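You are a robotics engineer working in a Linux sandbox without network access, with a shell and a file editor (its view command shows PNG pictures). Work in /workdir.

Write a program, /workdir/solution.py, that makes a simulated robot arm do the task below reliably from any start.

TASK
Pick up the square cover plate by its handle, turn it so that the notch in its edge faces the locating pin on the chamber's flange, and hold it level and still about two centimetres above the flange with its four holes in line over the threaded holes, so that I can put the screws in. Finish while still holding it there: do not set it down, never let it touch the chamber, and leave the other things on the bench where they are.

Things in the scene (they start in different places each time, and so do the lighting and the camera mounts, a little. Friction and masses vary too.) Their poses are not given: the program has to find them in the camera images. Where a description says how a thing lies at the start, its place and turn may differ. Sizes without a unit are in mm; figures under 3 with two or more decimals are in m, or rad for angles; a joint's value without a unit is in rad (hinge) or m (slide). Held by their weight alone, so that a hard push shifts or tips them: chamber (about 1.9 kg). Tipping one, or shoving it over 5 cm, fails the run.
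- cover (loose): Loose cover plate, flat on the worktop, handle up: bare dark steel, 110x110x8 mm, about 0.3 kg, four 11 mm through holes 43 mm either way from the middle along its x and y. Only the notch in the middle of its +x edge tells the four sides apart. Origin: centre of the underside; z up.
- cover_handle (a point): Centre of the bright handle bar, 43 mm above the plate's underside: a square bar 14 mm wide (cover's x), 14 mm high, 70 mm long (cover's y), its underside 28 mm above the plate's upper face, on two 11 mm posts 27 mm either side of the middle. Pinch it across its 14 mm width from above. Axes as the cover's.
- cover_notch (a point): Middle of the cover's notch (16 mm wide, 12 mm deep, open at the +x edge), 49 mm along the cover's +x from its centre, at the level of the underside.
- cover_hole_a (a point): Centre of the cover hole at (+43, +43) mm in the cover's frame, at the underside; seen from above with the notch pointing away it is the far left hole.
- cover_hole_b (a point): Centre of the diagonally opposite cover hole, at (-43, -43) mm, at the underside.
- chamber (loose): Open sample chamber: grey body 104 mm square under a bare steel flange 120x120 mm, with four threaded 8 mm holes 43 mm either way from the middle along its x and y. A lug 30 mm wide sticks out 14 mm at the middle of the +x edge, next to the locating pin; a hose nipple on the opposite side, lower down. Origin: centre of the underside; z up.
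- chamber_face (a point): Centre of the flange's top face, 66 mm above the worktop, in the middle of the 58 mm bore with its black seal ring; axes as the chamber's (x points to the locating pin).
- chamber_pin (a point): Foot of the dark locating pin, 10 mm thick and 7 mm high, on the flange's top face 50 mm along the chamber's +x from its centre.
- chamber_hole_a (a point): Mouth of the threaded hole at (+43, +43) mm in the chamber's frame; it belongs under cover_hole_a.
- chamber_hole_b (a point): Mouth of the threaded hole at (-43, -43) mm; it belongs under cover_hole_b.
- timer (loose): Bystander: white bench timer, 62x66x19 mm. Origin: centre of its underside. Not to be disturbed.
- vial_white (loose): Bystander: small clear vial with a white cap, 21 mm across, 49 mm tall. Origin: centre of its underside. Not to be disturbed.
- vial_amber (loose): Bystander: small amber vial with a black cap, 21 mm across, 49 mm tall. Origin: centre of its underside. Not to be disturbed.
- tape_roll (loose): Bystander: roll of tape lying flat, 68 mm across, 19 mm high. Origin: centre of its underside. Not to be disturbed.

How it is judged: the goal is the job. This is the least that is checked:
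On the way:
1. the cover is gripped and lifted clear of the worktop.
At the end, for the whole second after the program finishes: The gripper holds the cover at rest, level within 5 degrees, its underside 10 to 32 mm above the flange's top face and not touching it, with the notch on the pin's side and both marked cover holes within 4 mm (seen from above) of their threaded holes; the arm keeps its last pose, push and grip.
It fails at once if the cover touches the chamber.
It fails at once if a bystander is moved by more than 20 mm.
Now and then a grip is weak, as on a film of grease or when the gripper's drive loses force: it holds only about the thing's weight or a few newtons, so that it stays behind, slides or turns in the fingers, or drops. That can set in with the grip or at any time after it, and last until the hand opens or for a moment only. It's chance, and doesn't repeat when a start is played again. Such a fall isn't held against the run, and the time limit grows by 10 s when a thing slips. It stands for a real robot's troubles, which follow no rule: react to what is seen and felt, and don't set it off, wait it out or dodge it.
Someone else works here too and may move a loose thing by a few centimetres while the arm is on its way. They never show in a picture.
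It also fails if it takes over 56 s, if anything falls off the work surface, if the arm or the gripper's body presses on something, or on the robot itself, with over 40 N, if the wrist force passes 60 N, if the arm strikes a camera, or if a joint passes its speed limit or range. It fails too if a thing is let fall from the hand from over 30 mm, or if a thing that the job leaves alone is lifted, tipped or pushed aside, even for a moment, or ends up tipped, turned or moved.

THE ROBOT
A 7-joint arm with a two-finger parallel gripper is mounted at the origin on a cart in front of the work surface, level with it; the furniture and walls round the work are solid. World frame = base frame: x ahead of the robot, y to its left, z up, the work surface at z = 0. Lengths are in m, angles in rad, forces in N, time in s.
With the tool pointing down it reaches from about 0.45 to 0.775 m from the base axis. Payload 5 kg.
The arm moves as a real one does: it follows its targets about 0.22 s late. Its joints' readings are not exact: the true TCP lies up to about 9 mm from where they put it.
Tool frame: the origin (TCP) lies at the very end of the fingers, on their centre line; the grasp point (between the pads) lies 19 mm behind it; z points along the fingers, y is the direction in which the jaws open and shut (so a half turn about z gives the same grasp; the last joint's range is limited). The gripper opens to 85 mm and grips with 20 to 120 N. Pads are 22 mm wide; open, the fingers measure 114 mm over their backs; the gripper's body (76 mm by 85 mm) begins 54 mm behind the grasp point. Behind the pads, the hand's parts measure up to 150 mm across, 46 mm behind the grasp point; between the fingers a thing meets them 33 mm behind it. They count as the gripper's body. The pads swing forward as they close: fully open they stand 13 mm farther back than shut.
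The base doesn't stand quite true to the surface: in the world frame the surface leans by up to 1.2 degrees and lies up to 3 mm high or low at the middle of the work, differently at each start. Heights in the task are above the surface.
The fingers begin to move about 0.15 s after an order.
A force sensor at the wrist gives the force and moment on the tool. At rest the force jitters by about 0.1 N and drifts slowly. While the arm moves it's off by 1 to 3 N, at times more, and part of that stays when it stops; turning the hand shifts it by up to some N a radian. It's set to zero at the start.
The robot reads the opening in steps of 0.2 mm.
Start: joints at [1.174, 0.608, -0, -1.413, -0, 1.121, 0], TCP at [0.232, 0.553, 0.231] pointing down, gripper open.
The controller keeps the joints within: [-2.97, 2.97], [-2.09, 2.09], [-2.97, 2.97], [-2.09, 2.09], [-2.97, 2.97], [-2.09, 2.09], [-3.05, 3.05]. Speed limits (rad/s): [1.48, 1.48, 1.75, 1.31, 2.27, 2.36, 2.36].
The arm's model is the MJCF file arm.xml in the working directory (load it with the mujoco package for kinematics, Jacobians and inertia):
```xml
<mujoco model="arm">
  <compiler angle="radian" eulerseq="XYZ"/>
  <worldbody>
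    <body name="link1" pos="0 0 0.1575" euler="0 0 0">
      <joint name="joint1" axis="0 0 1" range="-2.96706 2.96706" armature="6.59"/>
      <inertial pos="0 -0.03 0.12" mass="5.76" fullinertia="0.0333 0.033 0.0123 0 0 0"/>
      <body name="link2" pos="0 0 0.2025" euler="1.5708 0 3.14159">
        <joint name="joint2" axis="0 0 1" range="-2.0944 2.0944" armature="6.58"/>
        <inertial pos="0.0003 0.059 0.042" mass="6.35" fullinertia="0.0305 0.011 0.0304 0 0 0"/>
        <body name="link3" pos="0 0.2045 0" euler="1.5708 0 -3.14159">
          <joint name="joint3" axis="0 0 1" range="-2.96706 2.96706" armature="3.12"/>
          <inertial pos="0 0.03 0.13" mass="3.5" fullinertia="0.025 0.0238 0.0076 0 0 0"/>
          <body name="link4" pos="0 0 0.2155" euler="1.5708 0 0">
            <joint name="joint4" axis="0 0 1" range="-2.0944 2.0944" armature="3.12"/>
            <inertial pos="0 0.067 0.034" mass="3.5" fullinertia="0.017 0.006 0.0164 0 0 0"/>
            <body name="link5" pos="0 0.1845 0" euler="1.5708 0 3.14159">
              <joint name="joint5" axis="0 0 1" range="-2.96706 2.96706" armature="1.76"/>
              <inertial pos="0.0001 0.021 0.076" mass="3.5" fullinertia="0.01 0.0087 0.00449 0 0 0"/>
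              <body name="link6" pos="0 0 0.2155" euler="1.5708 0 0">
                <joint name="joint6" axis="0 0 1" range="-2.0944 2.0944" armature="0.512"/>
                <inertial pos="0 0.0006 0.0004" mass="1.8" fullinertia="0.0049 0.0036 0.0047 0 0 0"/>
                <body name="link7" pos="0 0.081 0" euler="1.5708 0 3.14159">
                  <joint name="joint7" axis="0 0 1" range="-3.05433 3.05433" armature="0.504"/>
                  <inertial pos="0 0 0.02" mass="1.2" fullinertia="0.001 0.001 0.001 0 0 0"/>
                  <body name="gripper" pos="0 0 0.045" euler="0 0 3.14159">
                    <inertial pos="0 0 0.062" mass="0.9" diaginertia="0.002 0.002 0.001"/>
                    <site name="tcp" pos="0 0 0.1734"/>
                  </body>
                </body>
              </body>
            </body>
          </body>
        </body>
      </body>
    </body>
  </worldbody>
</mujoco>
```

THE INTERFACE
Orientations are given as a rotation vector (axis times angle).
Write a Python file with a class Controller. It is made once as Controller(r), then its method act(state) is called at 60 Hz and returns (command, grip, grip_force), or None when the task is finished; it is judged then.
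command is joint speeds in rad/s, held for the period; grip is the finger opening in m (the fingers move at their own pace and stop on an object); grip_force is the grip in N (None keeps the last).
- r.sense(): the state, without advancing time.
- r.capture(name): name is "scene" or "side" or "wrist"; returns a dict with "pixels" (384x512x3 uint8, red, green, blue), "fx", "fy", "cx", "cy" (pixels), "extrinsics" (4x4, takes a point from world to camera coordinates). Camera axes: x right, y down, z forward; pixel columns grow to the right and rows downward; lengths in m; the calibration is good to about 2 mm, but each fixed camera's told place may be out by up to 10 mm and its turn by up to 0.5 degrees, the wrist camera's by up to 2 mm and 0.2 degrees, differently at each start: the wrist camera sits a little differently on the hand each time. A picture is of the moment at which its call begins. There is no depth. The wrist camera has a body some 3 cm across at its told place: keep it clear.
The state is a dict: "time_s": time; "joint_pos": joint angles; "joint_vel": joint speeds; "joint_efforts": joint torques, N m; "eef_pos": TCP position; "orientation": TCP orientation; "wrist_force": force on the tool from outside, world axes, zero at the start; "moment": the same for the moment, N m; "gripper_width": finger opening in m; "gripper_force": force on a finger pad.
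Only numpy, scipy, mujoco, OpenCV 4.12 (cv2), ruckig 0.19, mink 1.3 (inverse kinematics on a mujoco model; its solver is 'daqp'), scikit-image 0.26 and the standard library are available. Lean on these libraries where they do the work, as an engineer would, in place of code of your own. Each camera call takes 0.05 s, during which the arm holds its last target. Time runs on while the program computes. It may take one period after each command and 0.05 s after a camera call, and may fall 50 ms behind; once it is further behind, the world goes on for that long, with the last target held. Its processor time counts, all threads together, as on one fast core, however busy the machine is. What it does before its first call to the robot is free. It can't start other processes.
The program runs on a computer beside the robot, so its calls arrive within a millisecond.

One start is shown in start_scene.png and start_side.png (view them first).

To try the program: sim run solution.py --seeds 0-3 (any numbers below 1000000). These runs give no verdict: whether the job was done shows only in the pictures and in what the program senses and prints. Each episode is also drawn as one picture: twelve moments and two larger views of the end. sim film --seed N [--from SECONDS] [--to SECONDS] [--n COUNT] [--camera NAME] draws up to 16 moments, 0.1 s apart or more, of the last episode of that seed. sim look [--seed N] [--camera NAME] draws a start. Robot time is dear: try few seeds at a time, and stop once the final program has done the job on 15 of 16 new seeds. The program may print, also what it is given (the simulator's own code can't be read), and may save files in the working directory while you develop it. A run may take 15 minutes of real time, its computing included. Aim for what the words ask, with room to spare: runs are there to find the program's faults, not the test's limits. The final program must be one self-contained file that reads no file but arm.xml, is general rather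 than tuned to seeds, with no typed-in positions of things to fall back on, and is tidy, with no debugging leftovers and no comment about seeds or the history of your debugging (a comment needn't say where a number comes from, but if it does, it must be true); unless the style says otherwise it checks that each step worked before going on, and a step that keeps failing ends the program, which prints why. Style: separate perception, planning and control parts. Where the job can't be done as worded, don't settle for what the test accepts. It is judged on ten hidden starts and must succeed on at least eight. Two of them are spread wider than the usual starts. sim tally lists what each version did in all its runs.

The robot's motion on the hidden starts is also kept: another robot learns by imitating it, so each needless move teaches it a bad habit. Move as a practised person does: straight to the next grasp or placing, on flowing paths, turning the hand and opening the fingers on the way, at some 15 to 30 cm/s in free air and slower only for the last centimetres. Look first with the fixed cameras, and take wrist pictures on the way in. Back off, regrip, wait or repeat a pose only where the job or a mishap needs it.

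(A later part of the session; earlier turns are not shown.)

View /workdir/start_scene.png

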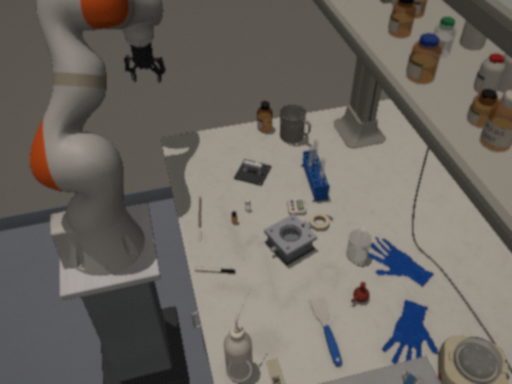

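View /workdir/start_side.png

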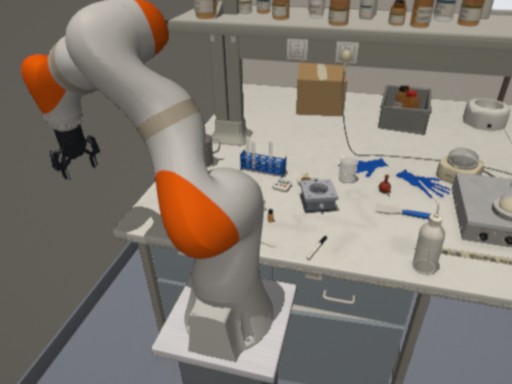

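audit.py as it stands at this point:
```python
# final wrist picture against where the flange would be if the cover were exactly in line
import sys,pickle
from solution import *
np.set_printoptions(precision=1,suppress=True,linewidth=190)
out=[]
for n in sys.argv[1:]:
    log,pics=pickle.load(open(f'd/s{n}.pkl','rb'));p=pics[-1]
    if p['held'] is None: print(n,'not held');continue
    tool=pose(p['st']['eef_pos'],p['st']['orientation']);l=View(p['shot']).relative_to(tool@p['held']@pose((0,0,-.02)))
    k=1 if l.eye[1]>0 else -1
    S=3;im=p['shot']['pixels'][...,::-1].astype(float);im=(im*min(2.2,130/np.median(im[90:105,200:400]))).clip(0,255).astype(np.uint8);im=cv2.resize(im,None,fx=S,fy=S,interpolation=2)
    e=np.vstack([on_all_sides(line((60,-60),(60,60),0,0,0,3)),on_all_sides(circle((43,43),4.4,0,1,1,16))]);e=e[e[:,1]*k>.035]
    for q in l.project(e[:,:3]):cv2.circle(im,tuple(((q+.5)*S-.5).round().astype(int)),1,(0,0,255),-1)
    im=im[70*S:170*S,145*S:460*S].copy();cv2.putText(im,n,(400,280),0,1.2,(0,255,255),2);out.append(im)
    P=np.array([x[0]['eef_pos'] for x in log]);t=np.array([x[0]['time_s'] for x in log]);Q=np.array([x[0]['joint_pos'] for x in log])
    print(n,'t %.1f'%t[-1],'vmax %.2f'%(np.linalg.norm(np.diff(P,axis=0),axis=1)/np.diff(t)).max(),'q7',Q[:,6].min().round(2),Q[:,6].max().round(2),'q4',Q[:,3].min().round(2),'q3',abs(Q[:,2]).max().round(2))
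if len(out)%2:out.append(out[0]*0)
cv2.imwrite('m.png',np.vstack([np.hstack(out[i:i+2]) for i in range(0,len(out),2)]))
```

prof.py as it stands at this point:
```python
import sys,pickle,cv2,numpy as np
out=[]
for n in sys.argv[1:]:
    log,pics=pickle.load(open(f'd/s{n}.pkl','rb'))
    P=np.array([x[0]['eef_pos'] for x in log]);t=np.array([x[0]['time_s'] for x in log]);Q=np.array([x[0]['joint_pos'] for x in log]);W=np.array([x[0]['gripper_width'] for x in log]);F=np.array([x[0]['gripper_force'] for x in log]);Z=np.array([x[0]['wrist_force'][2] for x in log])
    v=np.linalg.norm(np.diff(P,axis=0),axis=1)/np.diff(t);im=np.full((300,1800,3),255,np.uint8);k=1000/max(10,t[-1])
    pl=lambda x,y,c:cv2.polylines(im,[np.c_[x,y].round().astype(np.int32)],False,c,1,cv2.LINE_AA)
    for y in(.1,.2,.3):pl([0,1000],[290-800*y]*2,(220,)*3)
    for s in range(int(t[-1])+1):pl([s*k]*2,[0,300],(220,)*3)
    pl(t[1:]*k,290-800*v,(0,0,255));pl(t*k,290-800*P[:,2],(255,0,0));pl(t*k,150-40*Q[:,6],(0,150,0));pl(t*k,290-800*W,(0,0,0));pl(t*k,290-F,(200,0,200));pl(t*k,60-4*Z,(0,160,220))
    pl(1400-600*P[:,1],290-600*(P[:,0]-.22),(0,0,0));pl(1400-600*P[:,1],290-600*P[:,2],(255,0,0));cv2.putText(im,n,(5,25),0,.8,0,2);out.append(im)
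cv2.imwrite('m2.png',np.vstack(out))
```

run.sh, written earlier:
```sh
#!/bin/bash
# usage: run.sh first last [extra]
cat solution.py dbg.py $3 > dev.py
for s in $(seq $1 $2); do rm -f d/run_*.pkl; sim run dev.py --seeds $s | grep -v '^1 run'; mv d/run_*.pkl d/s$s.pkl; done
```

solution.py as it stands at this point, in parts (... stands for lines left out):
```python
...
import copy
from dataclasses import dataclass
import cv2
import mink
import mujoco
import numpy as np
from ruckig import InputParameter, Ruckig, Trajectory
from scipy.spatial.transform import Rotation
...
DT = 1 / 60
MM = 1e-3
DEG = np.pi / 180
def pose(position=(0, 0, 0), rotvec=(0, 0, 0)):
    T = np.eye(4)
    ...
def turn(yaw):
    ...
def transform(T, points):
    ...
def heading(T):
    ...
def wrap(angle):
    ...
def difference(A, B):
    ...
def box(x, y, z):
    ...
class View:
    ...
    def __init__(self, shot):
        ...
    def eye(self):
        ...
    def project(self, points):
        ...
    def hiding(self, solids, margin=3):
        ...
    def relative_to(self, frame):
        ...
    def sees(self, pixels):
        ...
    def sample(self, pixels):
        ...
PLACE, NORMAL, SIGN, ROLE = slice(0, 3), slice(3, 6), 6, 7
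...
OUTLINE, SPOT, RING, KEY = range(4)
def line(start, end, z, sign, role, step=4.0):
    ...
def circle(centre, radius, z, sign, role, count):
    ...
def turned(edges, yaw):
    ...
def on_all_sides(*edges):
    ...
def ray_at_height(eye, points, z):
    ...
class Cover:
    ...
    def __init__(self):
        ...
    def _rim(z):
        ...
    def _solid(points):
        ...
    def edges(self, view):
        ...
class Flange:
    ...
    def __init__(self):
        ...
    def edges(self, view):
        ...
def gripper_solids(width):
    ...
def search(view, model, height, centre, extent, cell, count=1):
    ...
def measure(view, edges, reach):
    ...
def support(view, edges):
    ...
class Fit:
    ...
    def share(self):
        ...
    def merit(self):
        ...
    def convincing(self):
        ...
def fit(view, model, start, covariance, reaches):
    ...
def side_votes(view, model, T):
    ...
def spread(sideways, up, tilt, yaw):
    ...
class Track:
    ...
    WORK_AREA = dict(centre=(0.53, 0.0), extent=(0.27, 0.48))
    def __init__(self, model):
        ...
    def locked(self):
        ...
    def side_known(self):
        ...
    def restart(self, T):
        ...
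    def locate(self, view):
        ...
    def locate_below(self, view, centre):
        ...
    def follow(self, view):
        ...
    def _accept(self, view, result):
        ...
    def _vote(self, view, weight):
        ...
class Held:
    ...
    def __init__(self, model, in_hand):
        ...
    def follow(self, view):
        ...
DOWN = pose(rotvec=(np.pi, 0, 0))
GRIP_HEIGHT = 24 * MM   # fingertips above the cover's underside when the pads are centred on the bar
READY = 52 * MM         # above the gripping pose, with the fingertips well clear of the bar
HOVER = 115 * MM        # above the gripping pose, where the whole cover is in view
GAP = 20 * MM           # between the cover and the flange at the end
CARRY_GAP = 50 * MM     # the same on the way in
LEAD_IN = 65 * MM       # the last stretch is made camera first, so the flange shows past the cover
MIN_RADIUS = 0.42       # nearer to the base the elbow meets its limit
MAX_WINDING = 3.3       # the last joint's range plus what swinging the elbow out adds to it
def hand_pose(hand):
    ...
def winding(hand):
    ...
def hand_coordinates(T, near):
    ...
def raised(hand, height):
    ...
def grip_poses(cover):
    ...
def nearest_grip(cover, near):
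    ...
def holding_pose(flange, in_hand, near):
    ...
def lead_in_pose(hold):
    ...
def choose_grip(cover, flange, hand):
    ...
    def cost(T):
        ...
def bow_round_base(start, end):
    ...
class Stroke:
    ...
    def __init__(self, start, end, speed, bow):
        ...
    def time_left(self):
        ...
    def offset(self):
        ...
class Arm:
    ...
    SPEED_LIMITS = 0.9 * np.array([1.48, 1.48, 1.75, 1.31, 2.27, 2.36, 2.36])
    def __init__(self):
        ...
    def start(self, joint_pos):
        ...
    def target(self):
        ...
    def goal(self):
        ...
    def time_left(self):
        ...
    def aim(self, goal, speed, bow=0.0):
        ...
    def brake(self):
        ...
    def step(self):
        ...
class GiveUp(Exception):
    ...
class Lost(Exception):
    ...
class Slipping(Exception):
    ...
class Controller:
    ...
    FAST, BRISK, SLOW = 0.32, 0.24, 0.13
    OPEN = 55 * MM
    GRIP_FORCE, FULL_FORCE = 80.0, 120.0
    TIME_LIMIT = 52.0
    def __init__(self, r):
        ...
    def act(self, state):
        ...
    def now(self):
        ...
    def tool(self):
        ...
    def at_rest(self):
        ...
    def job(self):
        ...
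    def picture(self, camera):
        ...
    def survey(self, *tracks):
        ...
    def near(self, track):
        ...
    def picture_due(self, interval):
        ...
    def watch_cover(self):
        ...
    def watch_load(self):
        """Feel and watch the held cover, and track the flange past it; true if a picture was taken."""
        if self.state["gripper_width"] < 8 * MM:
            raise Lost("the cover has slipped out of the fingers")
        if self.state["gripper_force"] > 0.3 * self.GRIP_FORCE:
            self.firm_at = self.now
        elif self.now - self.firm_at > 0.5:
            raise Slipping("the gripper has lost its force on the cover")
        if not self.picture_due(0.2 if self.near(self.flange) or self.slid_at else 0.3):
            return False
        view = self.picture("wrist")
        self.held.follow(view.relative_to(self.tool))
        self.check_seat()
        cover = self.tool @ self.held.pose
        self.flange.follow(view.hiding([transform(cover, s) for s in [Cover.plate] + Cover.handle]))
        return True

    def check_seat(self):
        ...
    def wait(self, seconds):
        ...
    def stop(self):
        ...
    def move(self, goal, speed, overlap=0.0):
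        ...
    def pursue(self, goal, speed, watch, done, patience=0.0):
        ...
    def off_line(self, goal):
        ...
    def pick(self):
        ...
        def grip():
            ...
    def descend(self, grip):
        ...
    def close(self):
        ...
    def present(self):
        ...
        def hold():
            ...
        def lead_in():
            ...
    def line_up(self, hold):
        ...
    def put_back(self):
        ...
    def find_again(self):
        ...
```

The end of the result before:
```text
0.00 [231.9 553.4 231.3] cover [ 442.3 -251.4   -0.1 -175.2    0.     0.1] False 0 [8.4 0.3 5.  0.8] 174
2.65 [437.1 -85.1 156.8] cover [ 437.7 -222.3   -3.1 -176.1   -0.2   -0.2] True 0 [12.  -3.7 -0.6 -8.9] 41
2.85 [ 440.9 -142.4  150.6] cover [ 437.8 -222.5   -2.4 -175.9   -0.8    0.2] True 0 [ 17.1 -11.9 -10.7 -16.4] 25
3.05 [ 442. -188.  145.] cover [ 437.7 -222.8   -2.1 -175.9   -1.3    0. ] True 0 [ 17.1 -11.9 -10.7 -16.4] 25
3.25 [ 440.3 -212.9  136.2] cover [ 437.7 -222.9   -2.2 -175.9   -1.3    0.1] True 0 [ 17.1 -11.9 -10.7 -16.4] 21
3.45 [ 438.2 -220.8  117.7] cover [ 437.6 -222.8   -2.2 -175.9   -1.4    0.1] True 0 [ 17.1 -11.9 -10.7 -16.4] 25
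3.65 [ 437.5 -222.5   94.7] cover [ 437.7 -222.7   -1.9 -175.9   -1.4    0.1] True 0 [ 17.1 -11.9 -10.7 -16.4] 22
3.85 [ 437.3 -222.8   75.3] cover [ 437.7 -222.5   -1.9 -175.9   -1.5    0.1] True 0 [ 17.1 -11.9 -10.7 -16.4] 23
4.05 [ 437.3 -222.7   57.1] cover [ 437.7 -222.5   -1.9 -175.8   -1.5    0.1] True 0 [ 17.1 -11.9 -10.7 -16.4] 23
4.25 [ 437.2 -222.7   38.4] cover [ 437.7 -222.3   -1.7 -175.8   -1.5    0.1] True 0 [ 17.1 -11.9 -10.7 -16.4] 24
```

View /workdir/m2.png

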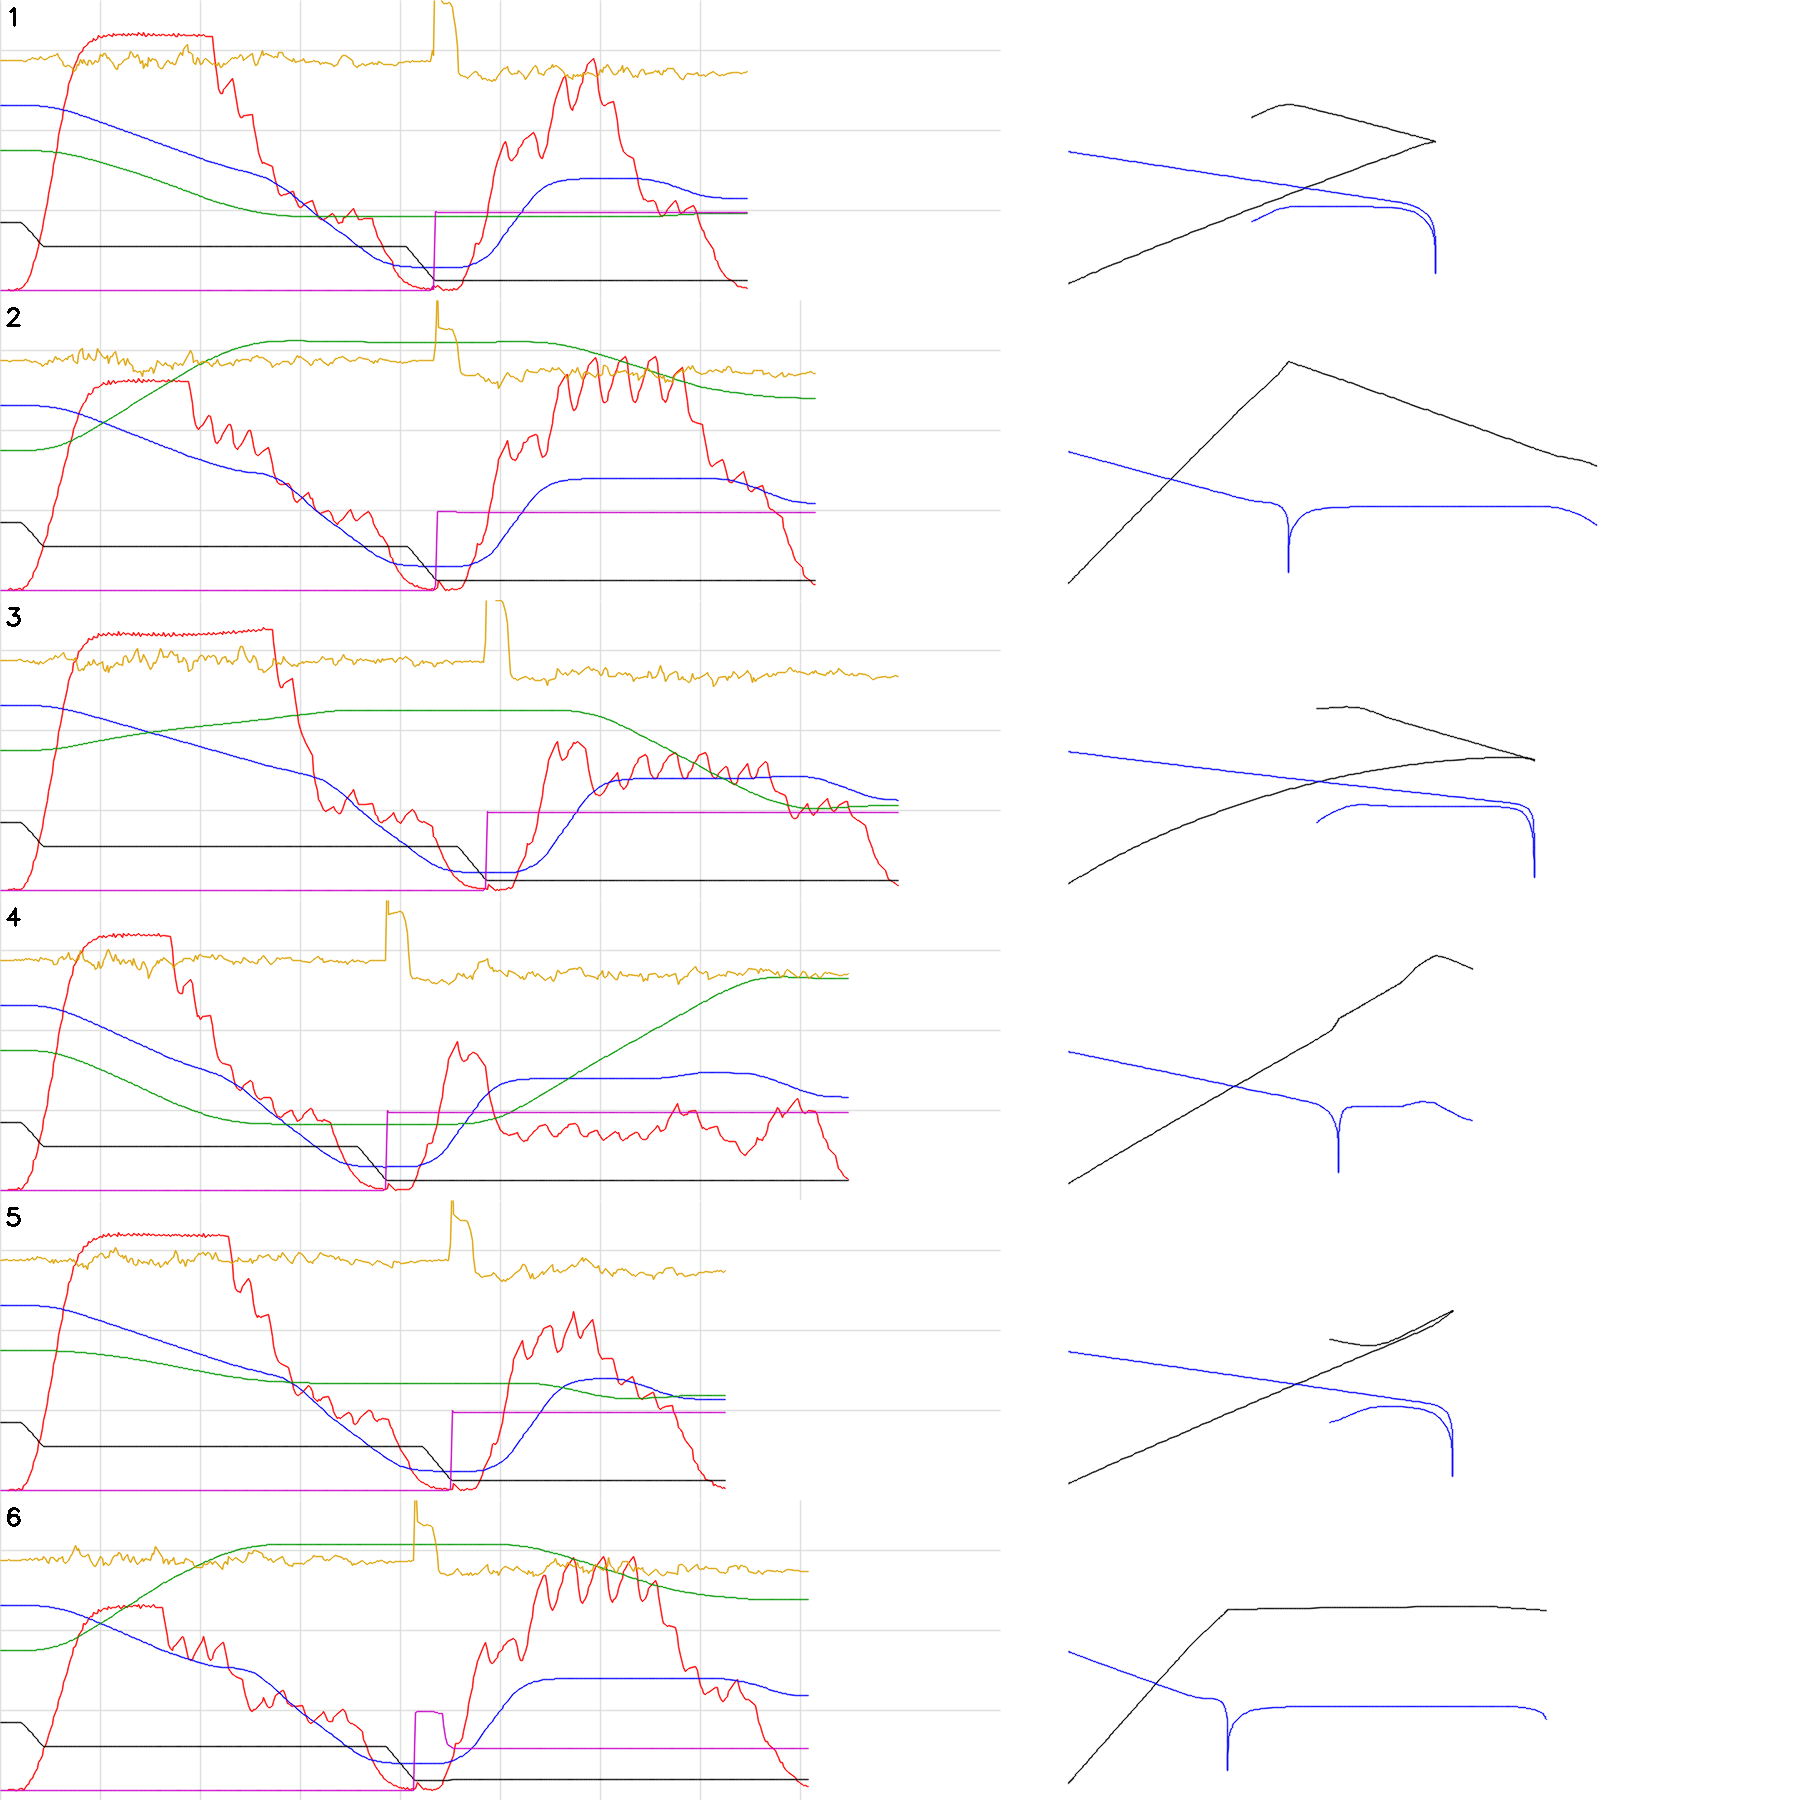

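```bash
cd /workdir; sed -i 's/> 0.3 \* self.GRIP_FORCE:/> 12:/' solution.py; ./run.sh 7 15 | grep -v 'drawn\|printed'; python audit.py 7 8 9 10 11 12 13 14 15
```

View /workdir/m.png

```text
seed 7: ran (9.23 s)
  peaks (forces smoothed over 0.04 s; joint_speed as a share of its limit): {'wrist_N': 9.4, 'joint_speed': 0.46}
    END t=7.9 err [ 0.17 -0.49 19.84] yaw 0.10 tilt [-1.76 -0.56] held [-0.12 -1.1  27.23] cpu [ 52.22  52.77  52.84 267.25] 0.0
seed 8: ran (10.5 s)
  peaks (forces smoothed over 0.04 s; joint_speed as a share of its limit): {'wrist_N': 8.75, 'joint_speed': 0.83}; upsets: ['cover was moved 16 mm at 1.7 s']
    END t=9.2 err [-0.06  0.14 19.84] yaw 0.02 tilt [0.17 0.26] held [ 0.16 -1.03 23.75] cpu [ 50.56  50.66  62.18 292.44] 0.0
seed 9: ran (11.38 s)
  peaks (forces smoothed over 0.04 s; joint_speed as a share of its limit): {'wrist_N': 10.74, 'joint_speed': 0.72}; upsets: ['cover was moved 22 mm at 2.7 s']
    END t=10.0 err [-0.16 -0.96 19.77] yaw 0.13 tilt [ 0.26 -0.31] held [-0.19  0.13 23.73] cpu [ 50.04  56.47  57.6  238.33] 0.0
seed 10: ran (8.53 s)
  peaks (forces smoothed over 0.04 s; joint_speed as a share of its limit): {'wrist_N': 10.05, 'joint_speed': 0.5}
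    END t=7.2 err [-0.13  0.65 20.17] yaw 0.15 tilt [ 0.17 -0.16] held [-0.53 -1.78 24.11] cpu [ 59.51  60.33  62.46 266.52] 0.0
seed 11: ran (10.18 s)
  peaks (forces smoothed over 0.04 s; joint_speed as a share of its limit): {'wrist_N': 7.07, 'joint_speed': 0.73}
    END t=8.8 err [-0.05  0.45 20.01] yaw 0.06 tilt [ 0.69 -0.06] held [ 0.29  0.04 23.37] cpu [ 57.21  60.1   60.24 256.97] 0.0
seed 12: ran (8.97 s)
  peaks (forces smoothed over 0.04 s; joint_speed as a share of its limit): {'wrist_N': 11.48, 'joint_speed': 0.67}
    END t=7.6 err [ 0.01 -0.55 19.8 ] yaw 0.01 tilt [-0.83  0.48] held [ 0.47 -0.65 24.23] cpu [ 55.71  55.83  56.36 270.63] 0.0
seed 13: ran (10.22 s)
  peaks (forces smoothed over 0.04 s; joint_speed as a share of its limit): {'wrist_N': 13.21, 'joint_speed': 0.5}; upsets: ['cover was moved 32 mm at 2.1 s']
    END t=8.9 err [-0.07 -0.1  19.83] yaw 0.01 tilt [ 0.22 -0.35] held [ 0.11  0.33 24.56] cpu [ 51.56  52.12  52.35 277.61] 0.0
seed 14: ran (9.87 s, 0.05 s of it while the program computed)
  peaks (forces smoothed over 0.04 s; joint_speed as a share of its limit): {'wrist_N': 7.63, 'joint_speed': 0.45}
    END t=8.5 err [-0.12 -0.67 20.28] yaw 0.03 tilt [-0.62  0.4 ] held [ 0.27 -0.1  24.35] cpu [ 39.55  40.82  49.49 273.1 ] 0.0
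seed 15: ran (8.65 s)
  peaks (forces smoothed over 0.04 s; joint_speed as a share of its limit): {'wrist_N': 13.73, 'joint_speed': 0.61}
    END t=7.3 err [-0.12  0.31 20.26] yaw 0.04 tilt [-0.21 -0.84] held [-0.22 -2.08 23.25] cpu [ 47.57  49.03  49.42 163.6 ] 0.0
7 t 7.9 vmax 0.32 q7 -0.89 0.04 q4 -1.89 q3 0.0
8 t 9.2 vmax 0.32 q7 -2.75 1.0 q4 -1.85 q3 0.23
9 t 10.0 vmax 0.32 q7 -1.59 2.65 q4 -2.02 q3 0.09
10 t 7.2 vmax 0.32 q7 -0.0 1.65 q4 -1.74 q3 0.0
11 t 8.8 vmax 0.32 q7 -2.3 1.46 q4 -2.01 q3 0.01
12 t 7.6 vmax 0.32 q7 -2.33 0.0 q4 -1.87 q3 0.01
13 t 8.9 vmax 0.32 q7 -2.25 0.0 q4 -2.02 q3 0.0
14 t 8.5 vmax 0.32 q7 -1.56 0.0 q4 -1.85 q3 0.0
15 t 7.3 vmax 0.32 q7 -0.0 1.86 q4 -1.91 q3 0.0
```

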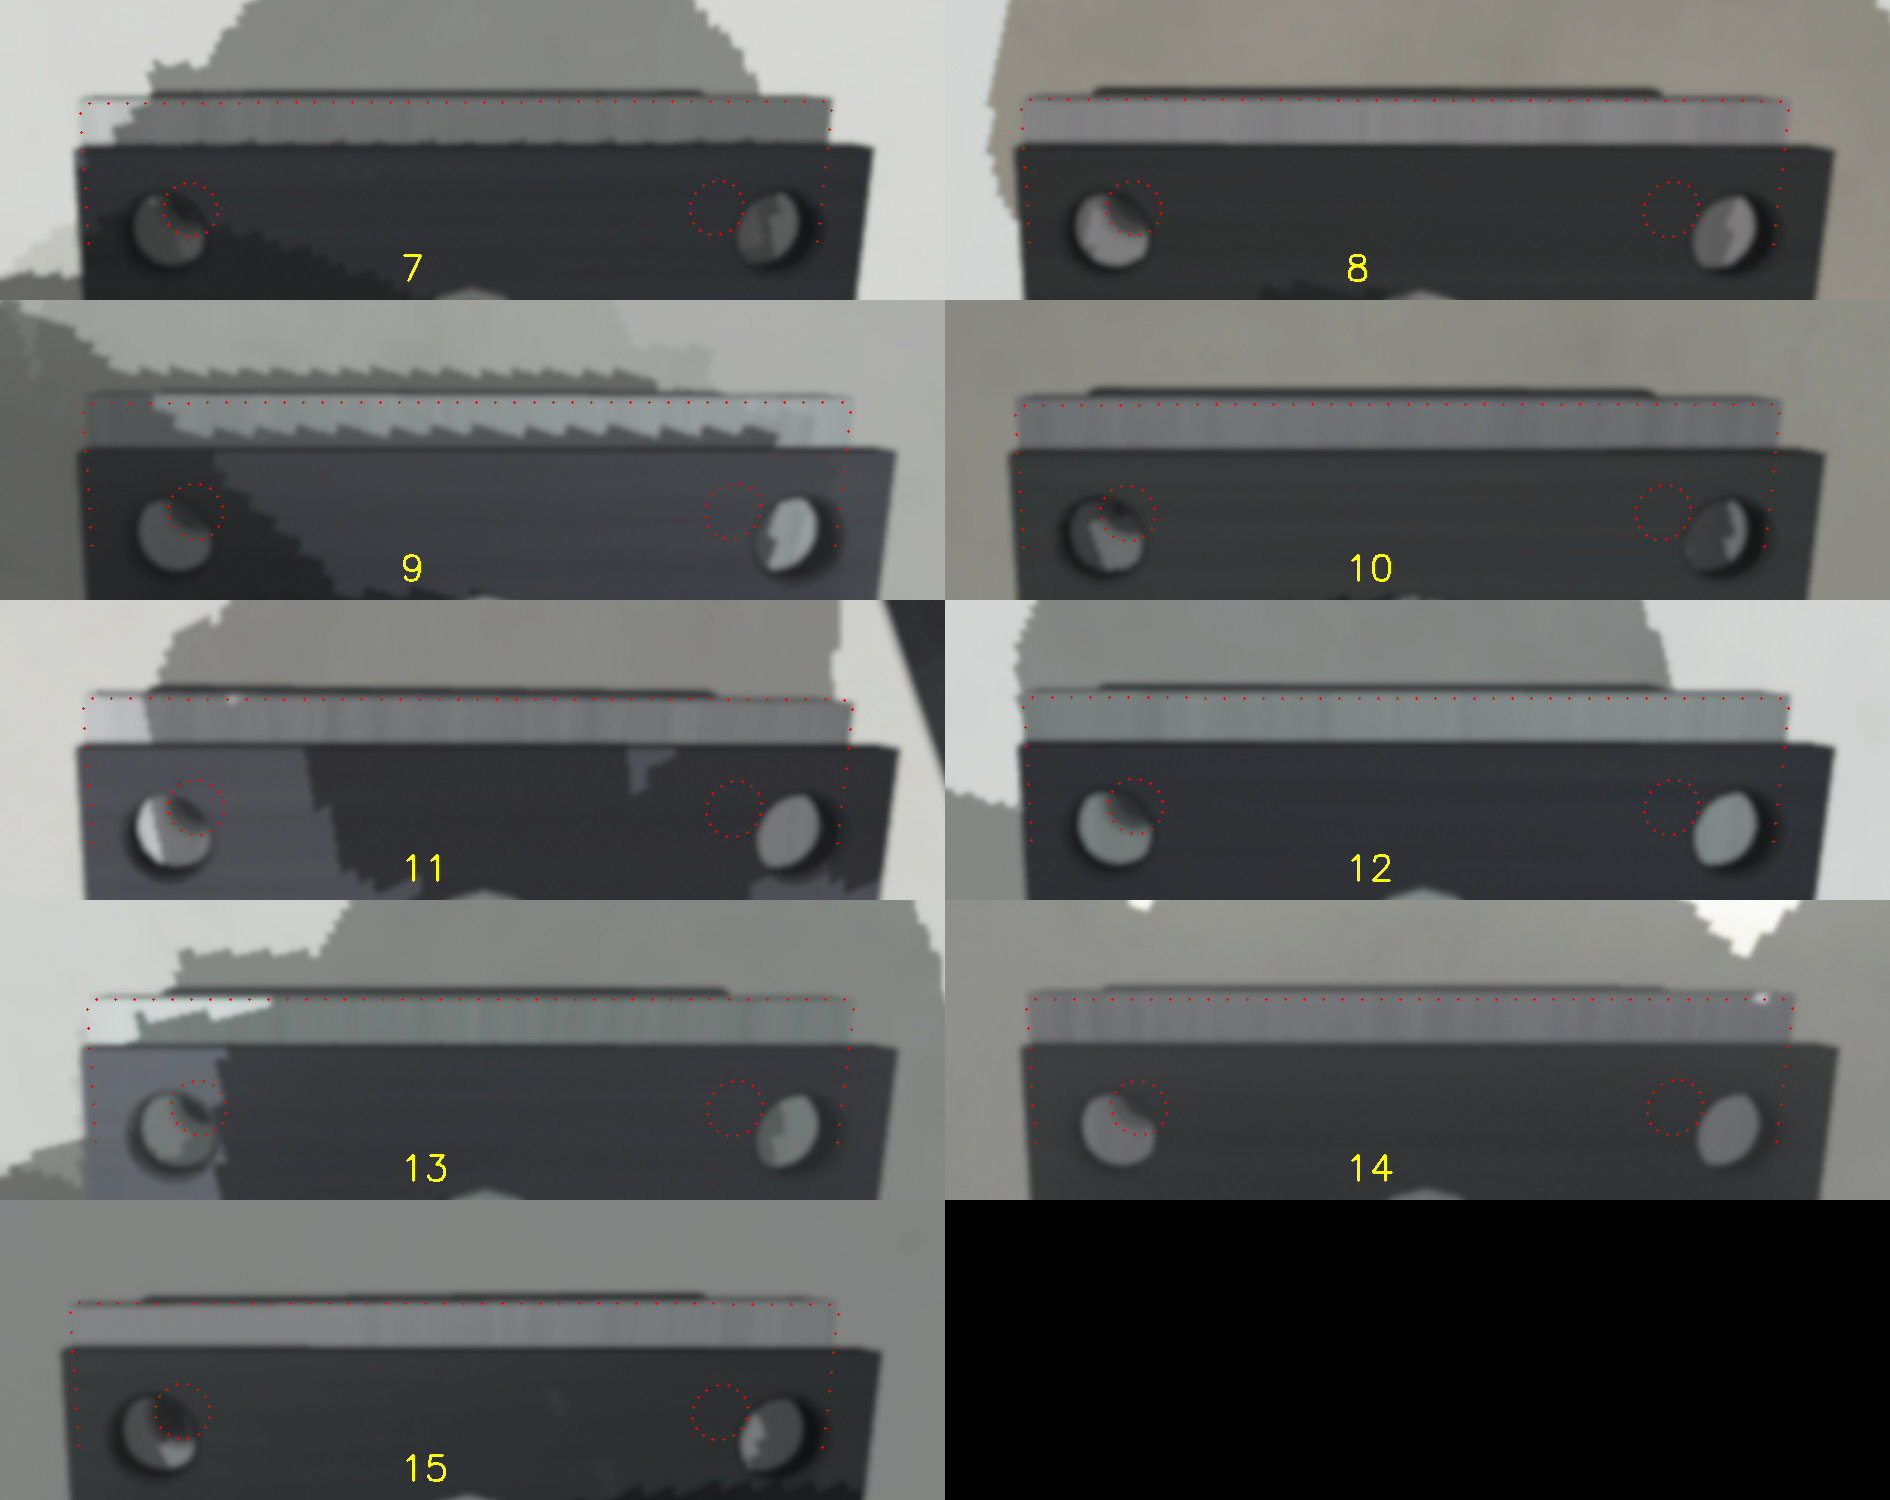

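```bash
cd /workdir; python show.py 7 2.5 9 | cut -c1-170; python show.py 9 2 5| cut -c1-170; python prof.py 7 8 9 11 13 14; sim tally
```

View /workdir/m2.png

```text
2.67 [537.  -24.6 148.9] cover [573.3 -87.3   4.6 -96.3  -1.1  -0.5] True 0 [ 31.7  -2.2   8.  -10.3] 30
2.87 [558.3 -60.  144.3] cover [573.1 -87.4   4.4 -96.3  -1.1  -0.5] True 0 [ 31.7  -2.2   8.  -10.3] 25
3.07 [569.2 -80.  129.1] cover [573.1 -87.4   4.3 -96.4  -1.1  -0.5] True 0 [ 31.7  -2.2   8.  -10.3] 21
3.27 [572.3 -86.2 106.3] cover [573.1 -87.2   4.3 -96.3  -1.   -0.5] True 0 [ 31.7  -2.2   8.  -10.3] 20
3.47 [572.7 -87.3  85.7] cover [573.1 -87.1   4.4 -96.3  -1.1  -0.5] True 0 [ 31.7  -2.2   8.  -10.3] 20
3.67 [572.8 -87.6  67.5] cover [573.1 -86.9   4.4 -96.3  -1.1  -0.5] True 0 [ 31.7  -2.2   8.  -10.3] 22
3.87 [572.8 -87.5  48.5] cover [573.1 -86.6   4.6 -96.3  -1.1  -0.5] True 0 [ 31.7  -2.2   8.  -10.3] 20
4.07 [572.6 -87.2  34.2] cover [573.2 -86.5   4.7 -96.3  -1.1  -0.5] True 0 [ 31.7  -2.2   8.  -10.3] 25
4.58 [572.7 -87.1  28.7] held [ 0.  -1.1 24.  89.9  0.1  0. ] 0 fl [503.9 261.4  66.  -15.5  -0.   -0.1] False 0 [ 4.  -1.5 -2.3 -2.8] 24 F79
4.88 [572.5 -87.1  30. ] held [ 0.  -1.1 24.  89.9  0.1  0.1] 0 fl [503.9 261.4  66.  -15.5  -0.   -0.1] False 0 [ 4.  -1.5 -2.3 -2.8] 23 F78
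5.18 [572.6 -87.   55.7] held [ 0.  -1.1 24.1 89.9  0.1  0. ] 0 fl [503.9 261.4  66.  -15.5  -0.   -0.1] False 0 [ 4.  -1.5 -2.3 -2.8] 24 F78
5.48 [570.  -77.3 107.6] held [-0.  -1.1 24.2 89.9  0.  -0. ] 0 fl [503.9 261.4  66.  -15.5  -0.   -0.1] False 0 [ 4.  -1.5 -2.3 -2.8] 27 F78
5.78 [556.3 -29.7 136.1] held [-0.1 -1.  24.5 89.9  0.1  0. ] 0 fl [503.9 261.4  66.  -15.5  -0.   -0.1] False 0 [ 4.  -1.5 -2.3 -2.8] 19 F19
6.08 [534.7  43.6 139.9] held [-0.2 -1.1 26.7 89.9  0.6  0.3] 0 fl [503.9 261.4  66.  -15.5  -0.   -0.1] False 1 [ 4.  -1.5 -2.3 -2.8] 52 F83
6.28 [519.5  94.2 140.4] held [-0.2 -1.1 27.  89.8  0.6  0.3] 0 fl [509.4 252.8  76.3 -16.   -2.1  -0.5] True 0 [  4.   -1.5  -2.3 -13. ] 53 F121
6.48 [505.9 139.1 141.5] held [-0.1 -1.1 27.1 89.8  0.6  0.2] 0 fl [509.1 253.6  75.3 -15.8  -1.8  -0.6] True 0 [  4.   -1.5 -12.2 -14.5] 34 F121
6.68 [496.1 172.5 143.5] held [-0.1 -1.1 27.1 89.8  0.6  0.2] 0 fl [509.  253.4  74.6 -15.8  -1.6  -0.5] True 0 [ 17.6  -1.5 -22.2 -14.5] 31 F121
6.88 [494.2 195.  142.3] held [-0.1 -1.1 27.2 89.8  0.5  0.1] 0 fl [509.1 253.4  74.8 -15.7  -1.6  -0.6] True 0 [ 27.8  -3.8 -30.4 -14.5] 35 F121
7.08 [498.  214.3 135.4] held [-0.1 -1.1 27.2 89.8  0.4  0.1] 0 fl [509.  253.5  75.  -15.6  -1.6  -0.7] True 0 [ 27.8  -3.8 -30.4 -14.5] 33 F121
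7.28 [503.2 232.8 127. ] held [-0.1 -1.1 27.2 89.8  0.4 -0. ] 0 fl [508.9 253.9  75.1 -15.7  -1.6  -0.7] True 0 [ 27.8  -3.8 -30.4 -14.5] 28 F121
7.48 [507.1 246.9 123.1] held [-0.1 -1.1 27.2 89.8  0.5 -0.1] 0 fl [508.9 253.9  75.1 -15.7  -1.6  -0.7] True 0 [ 27.8  -3.8 -30.4 -14.5] 52 F121
7.68 [508.4 251.6 122.3] held [-0.1 -1.1 27.2 89.7  0.5 -0.1] 0 fl [508.9 253.9  75.1 -15.7  -1.6  -0.7] True 0 [ 27.8  -3.8 -30.4 -14.5] 53 F121
7.88 [508.6 252.4 122.2] held [-0.1 -1.1 27.2 89.8  0.5 -0.2] 0 fl [508.9 253.9  75.1 -15.7  -1.6  -0.7] True 0 [ 27.8  -3.8 -30.4 -14.5] 49 F121
2.52 [448.8 -30.4 158.4] cover [ 494.2 -210.2    7.2   90.2   -0.4   -0. ] True 0 [18.4 -3.5  4.4 -8.9] 45
2.72 [462.9 -84.8 151.9] cover [ 495.  -209.9    6.7   90.7   -0.6    0.1] True 0 [ 40.5 -14.8  11.4 -23.6] 28
2.92 [ 475.1 -133.2  147.3] cover [ 476.6 -221.     6.3   90.5    0.3    0.5] True 0 [ 40.5 -14.8  11.4 -23.6] 47
3.12 [ 486.2 -175.5  143.6] cover [ 476.7 -221.1    6.    90.6    0.2    0.6] True 0 [ 40.5 -14.8  11.4 -23.6] 21
3.32 [ 490.2 -202.2  130.3] cover [ 476.5 -220.8    5.7   90.7    0.2    0.7] True 0 [ 40.5 -14.8  11.4 -23.6] 22
3.52 [ 484.1 -214.5  107.7] cover [ 476.4 -220.4    5.6   90.8    0.3    0.8] True 0 [ 40.5 -14.8  11.4 -23.6] 23
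3.72 [ 478.4 -219.3   87.2] cover [ 476.7 -220.2    5.8   90.9    0.3    0.7] True 0 [ 40.5 -14.8  11.4 -23.6] 20
3.92 [ 476.9 -220.1   68.8] cover [ 476.7 -220.     5.9   90.9    0.3    0.7] True 0 [ 40.5 -14.8  11.4 -23.6] 25
4.12 [ 476.9 -220.    50. ] cover [ 476.8 -219.9    5.9   90.9    0.4    0.7] True 0 [ 40.5 -14.8  11.4 -23.6] 21
4.32 [ 476.8 -219.9   35.6] cover [ 476.9 -219.8    6.2   90.9    0.4    0.7] True 0 [ 40.5 -14.8  11.4 -23.6] 24
4.83 [ 476.9 -220.    30. ] held [-0.2  0.2 23.6 89.9 -0.1 -0. ] 0 fl [489.1 195.7  66.   15.2  -0.   -0.1] False 0 [ 4.2 -1.7 -2.7 -2. ] 24 F78
version 1, probe.py: 2 runs, on seeds 0-1; peak wrist force 0 N, highest fall 0 mm, largest shift of a thing to be left alone 0 mm
version 2, probe2.py: 1 runs, on seeds 1; peak wrist force 7 N, highest fall 0 mm, largest shift of a thing to be left alone 0 mm
version 3, probe.py: 22 runs, on seeds 2-23; peak wrist force 0 N, highest fall 0 mm, largest shift of a thing to be left alone 0 mm
version 4, dev.py: 1 runs, on seeds 0; peak wrist force 0 N, highest fall 0 mm, largest shift of a thing to be left alone 0 mm
version 5, dev.py: 1 runs, on seeds 0; peak wrist force 10 N, highest fall 0 mm, largest shift of a thing to be left alone 0 mm
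version 6, dev.py: 6 runs, on seeds 1-6; peak wrist force 16 N, highest fall 0 mm, largest shift of a thing to be left alone 0 mm
version 7, dev.py: 9 runs, on seeds 7-15; peak wrist force 14 N, highest fall 0 mm, largest shift of a thing to be left alone 0 mm
The program as it stands hasn't run.
```

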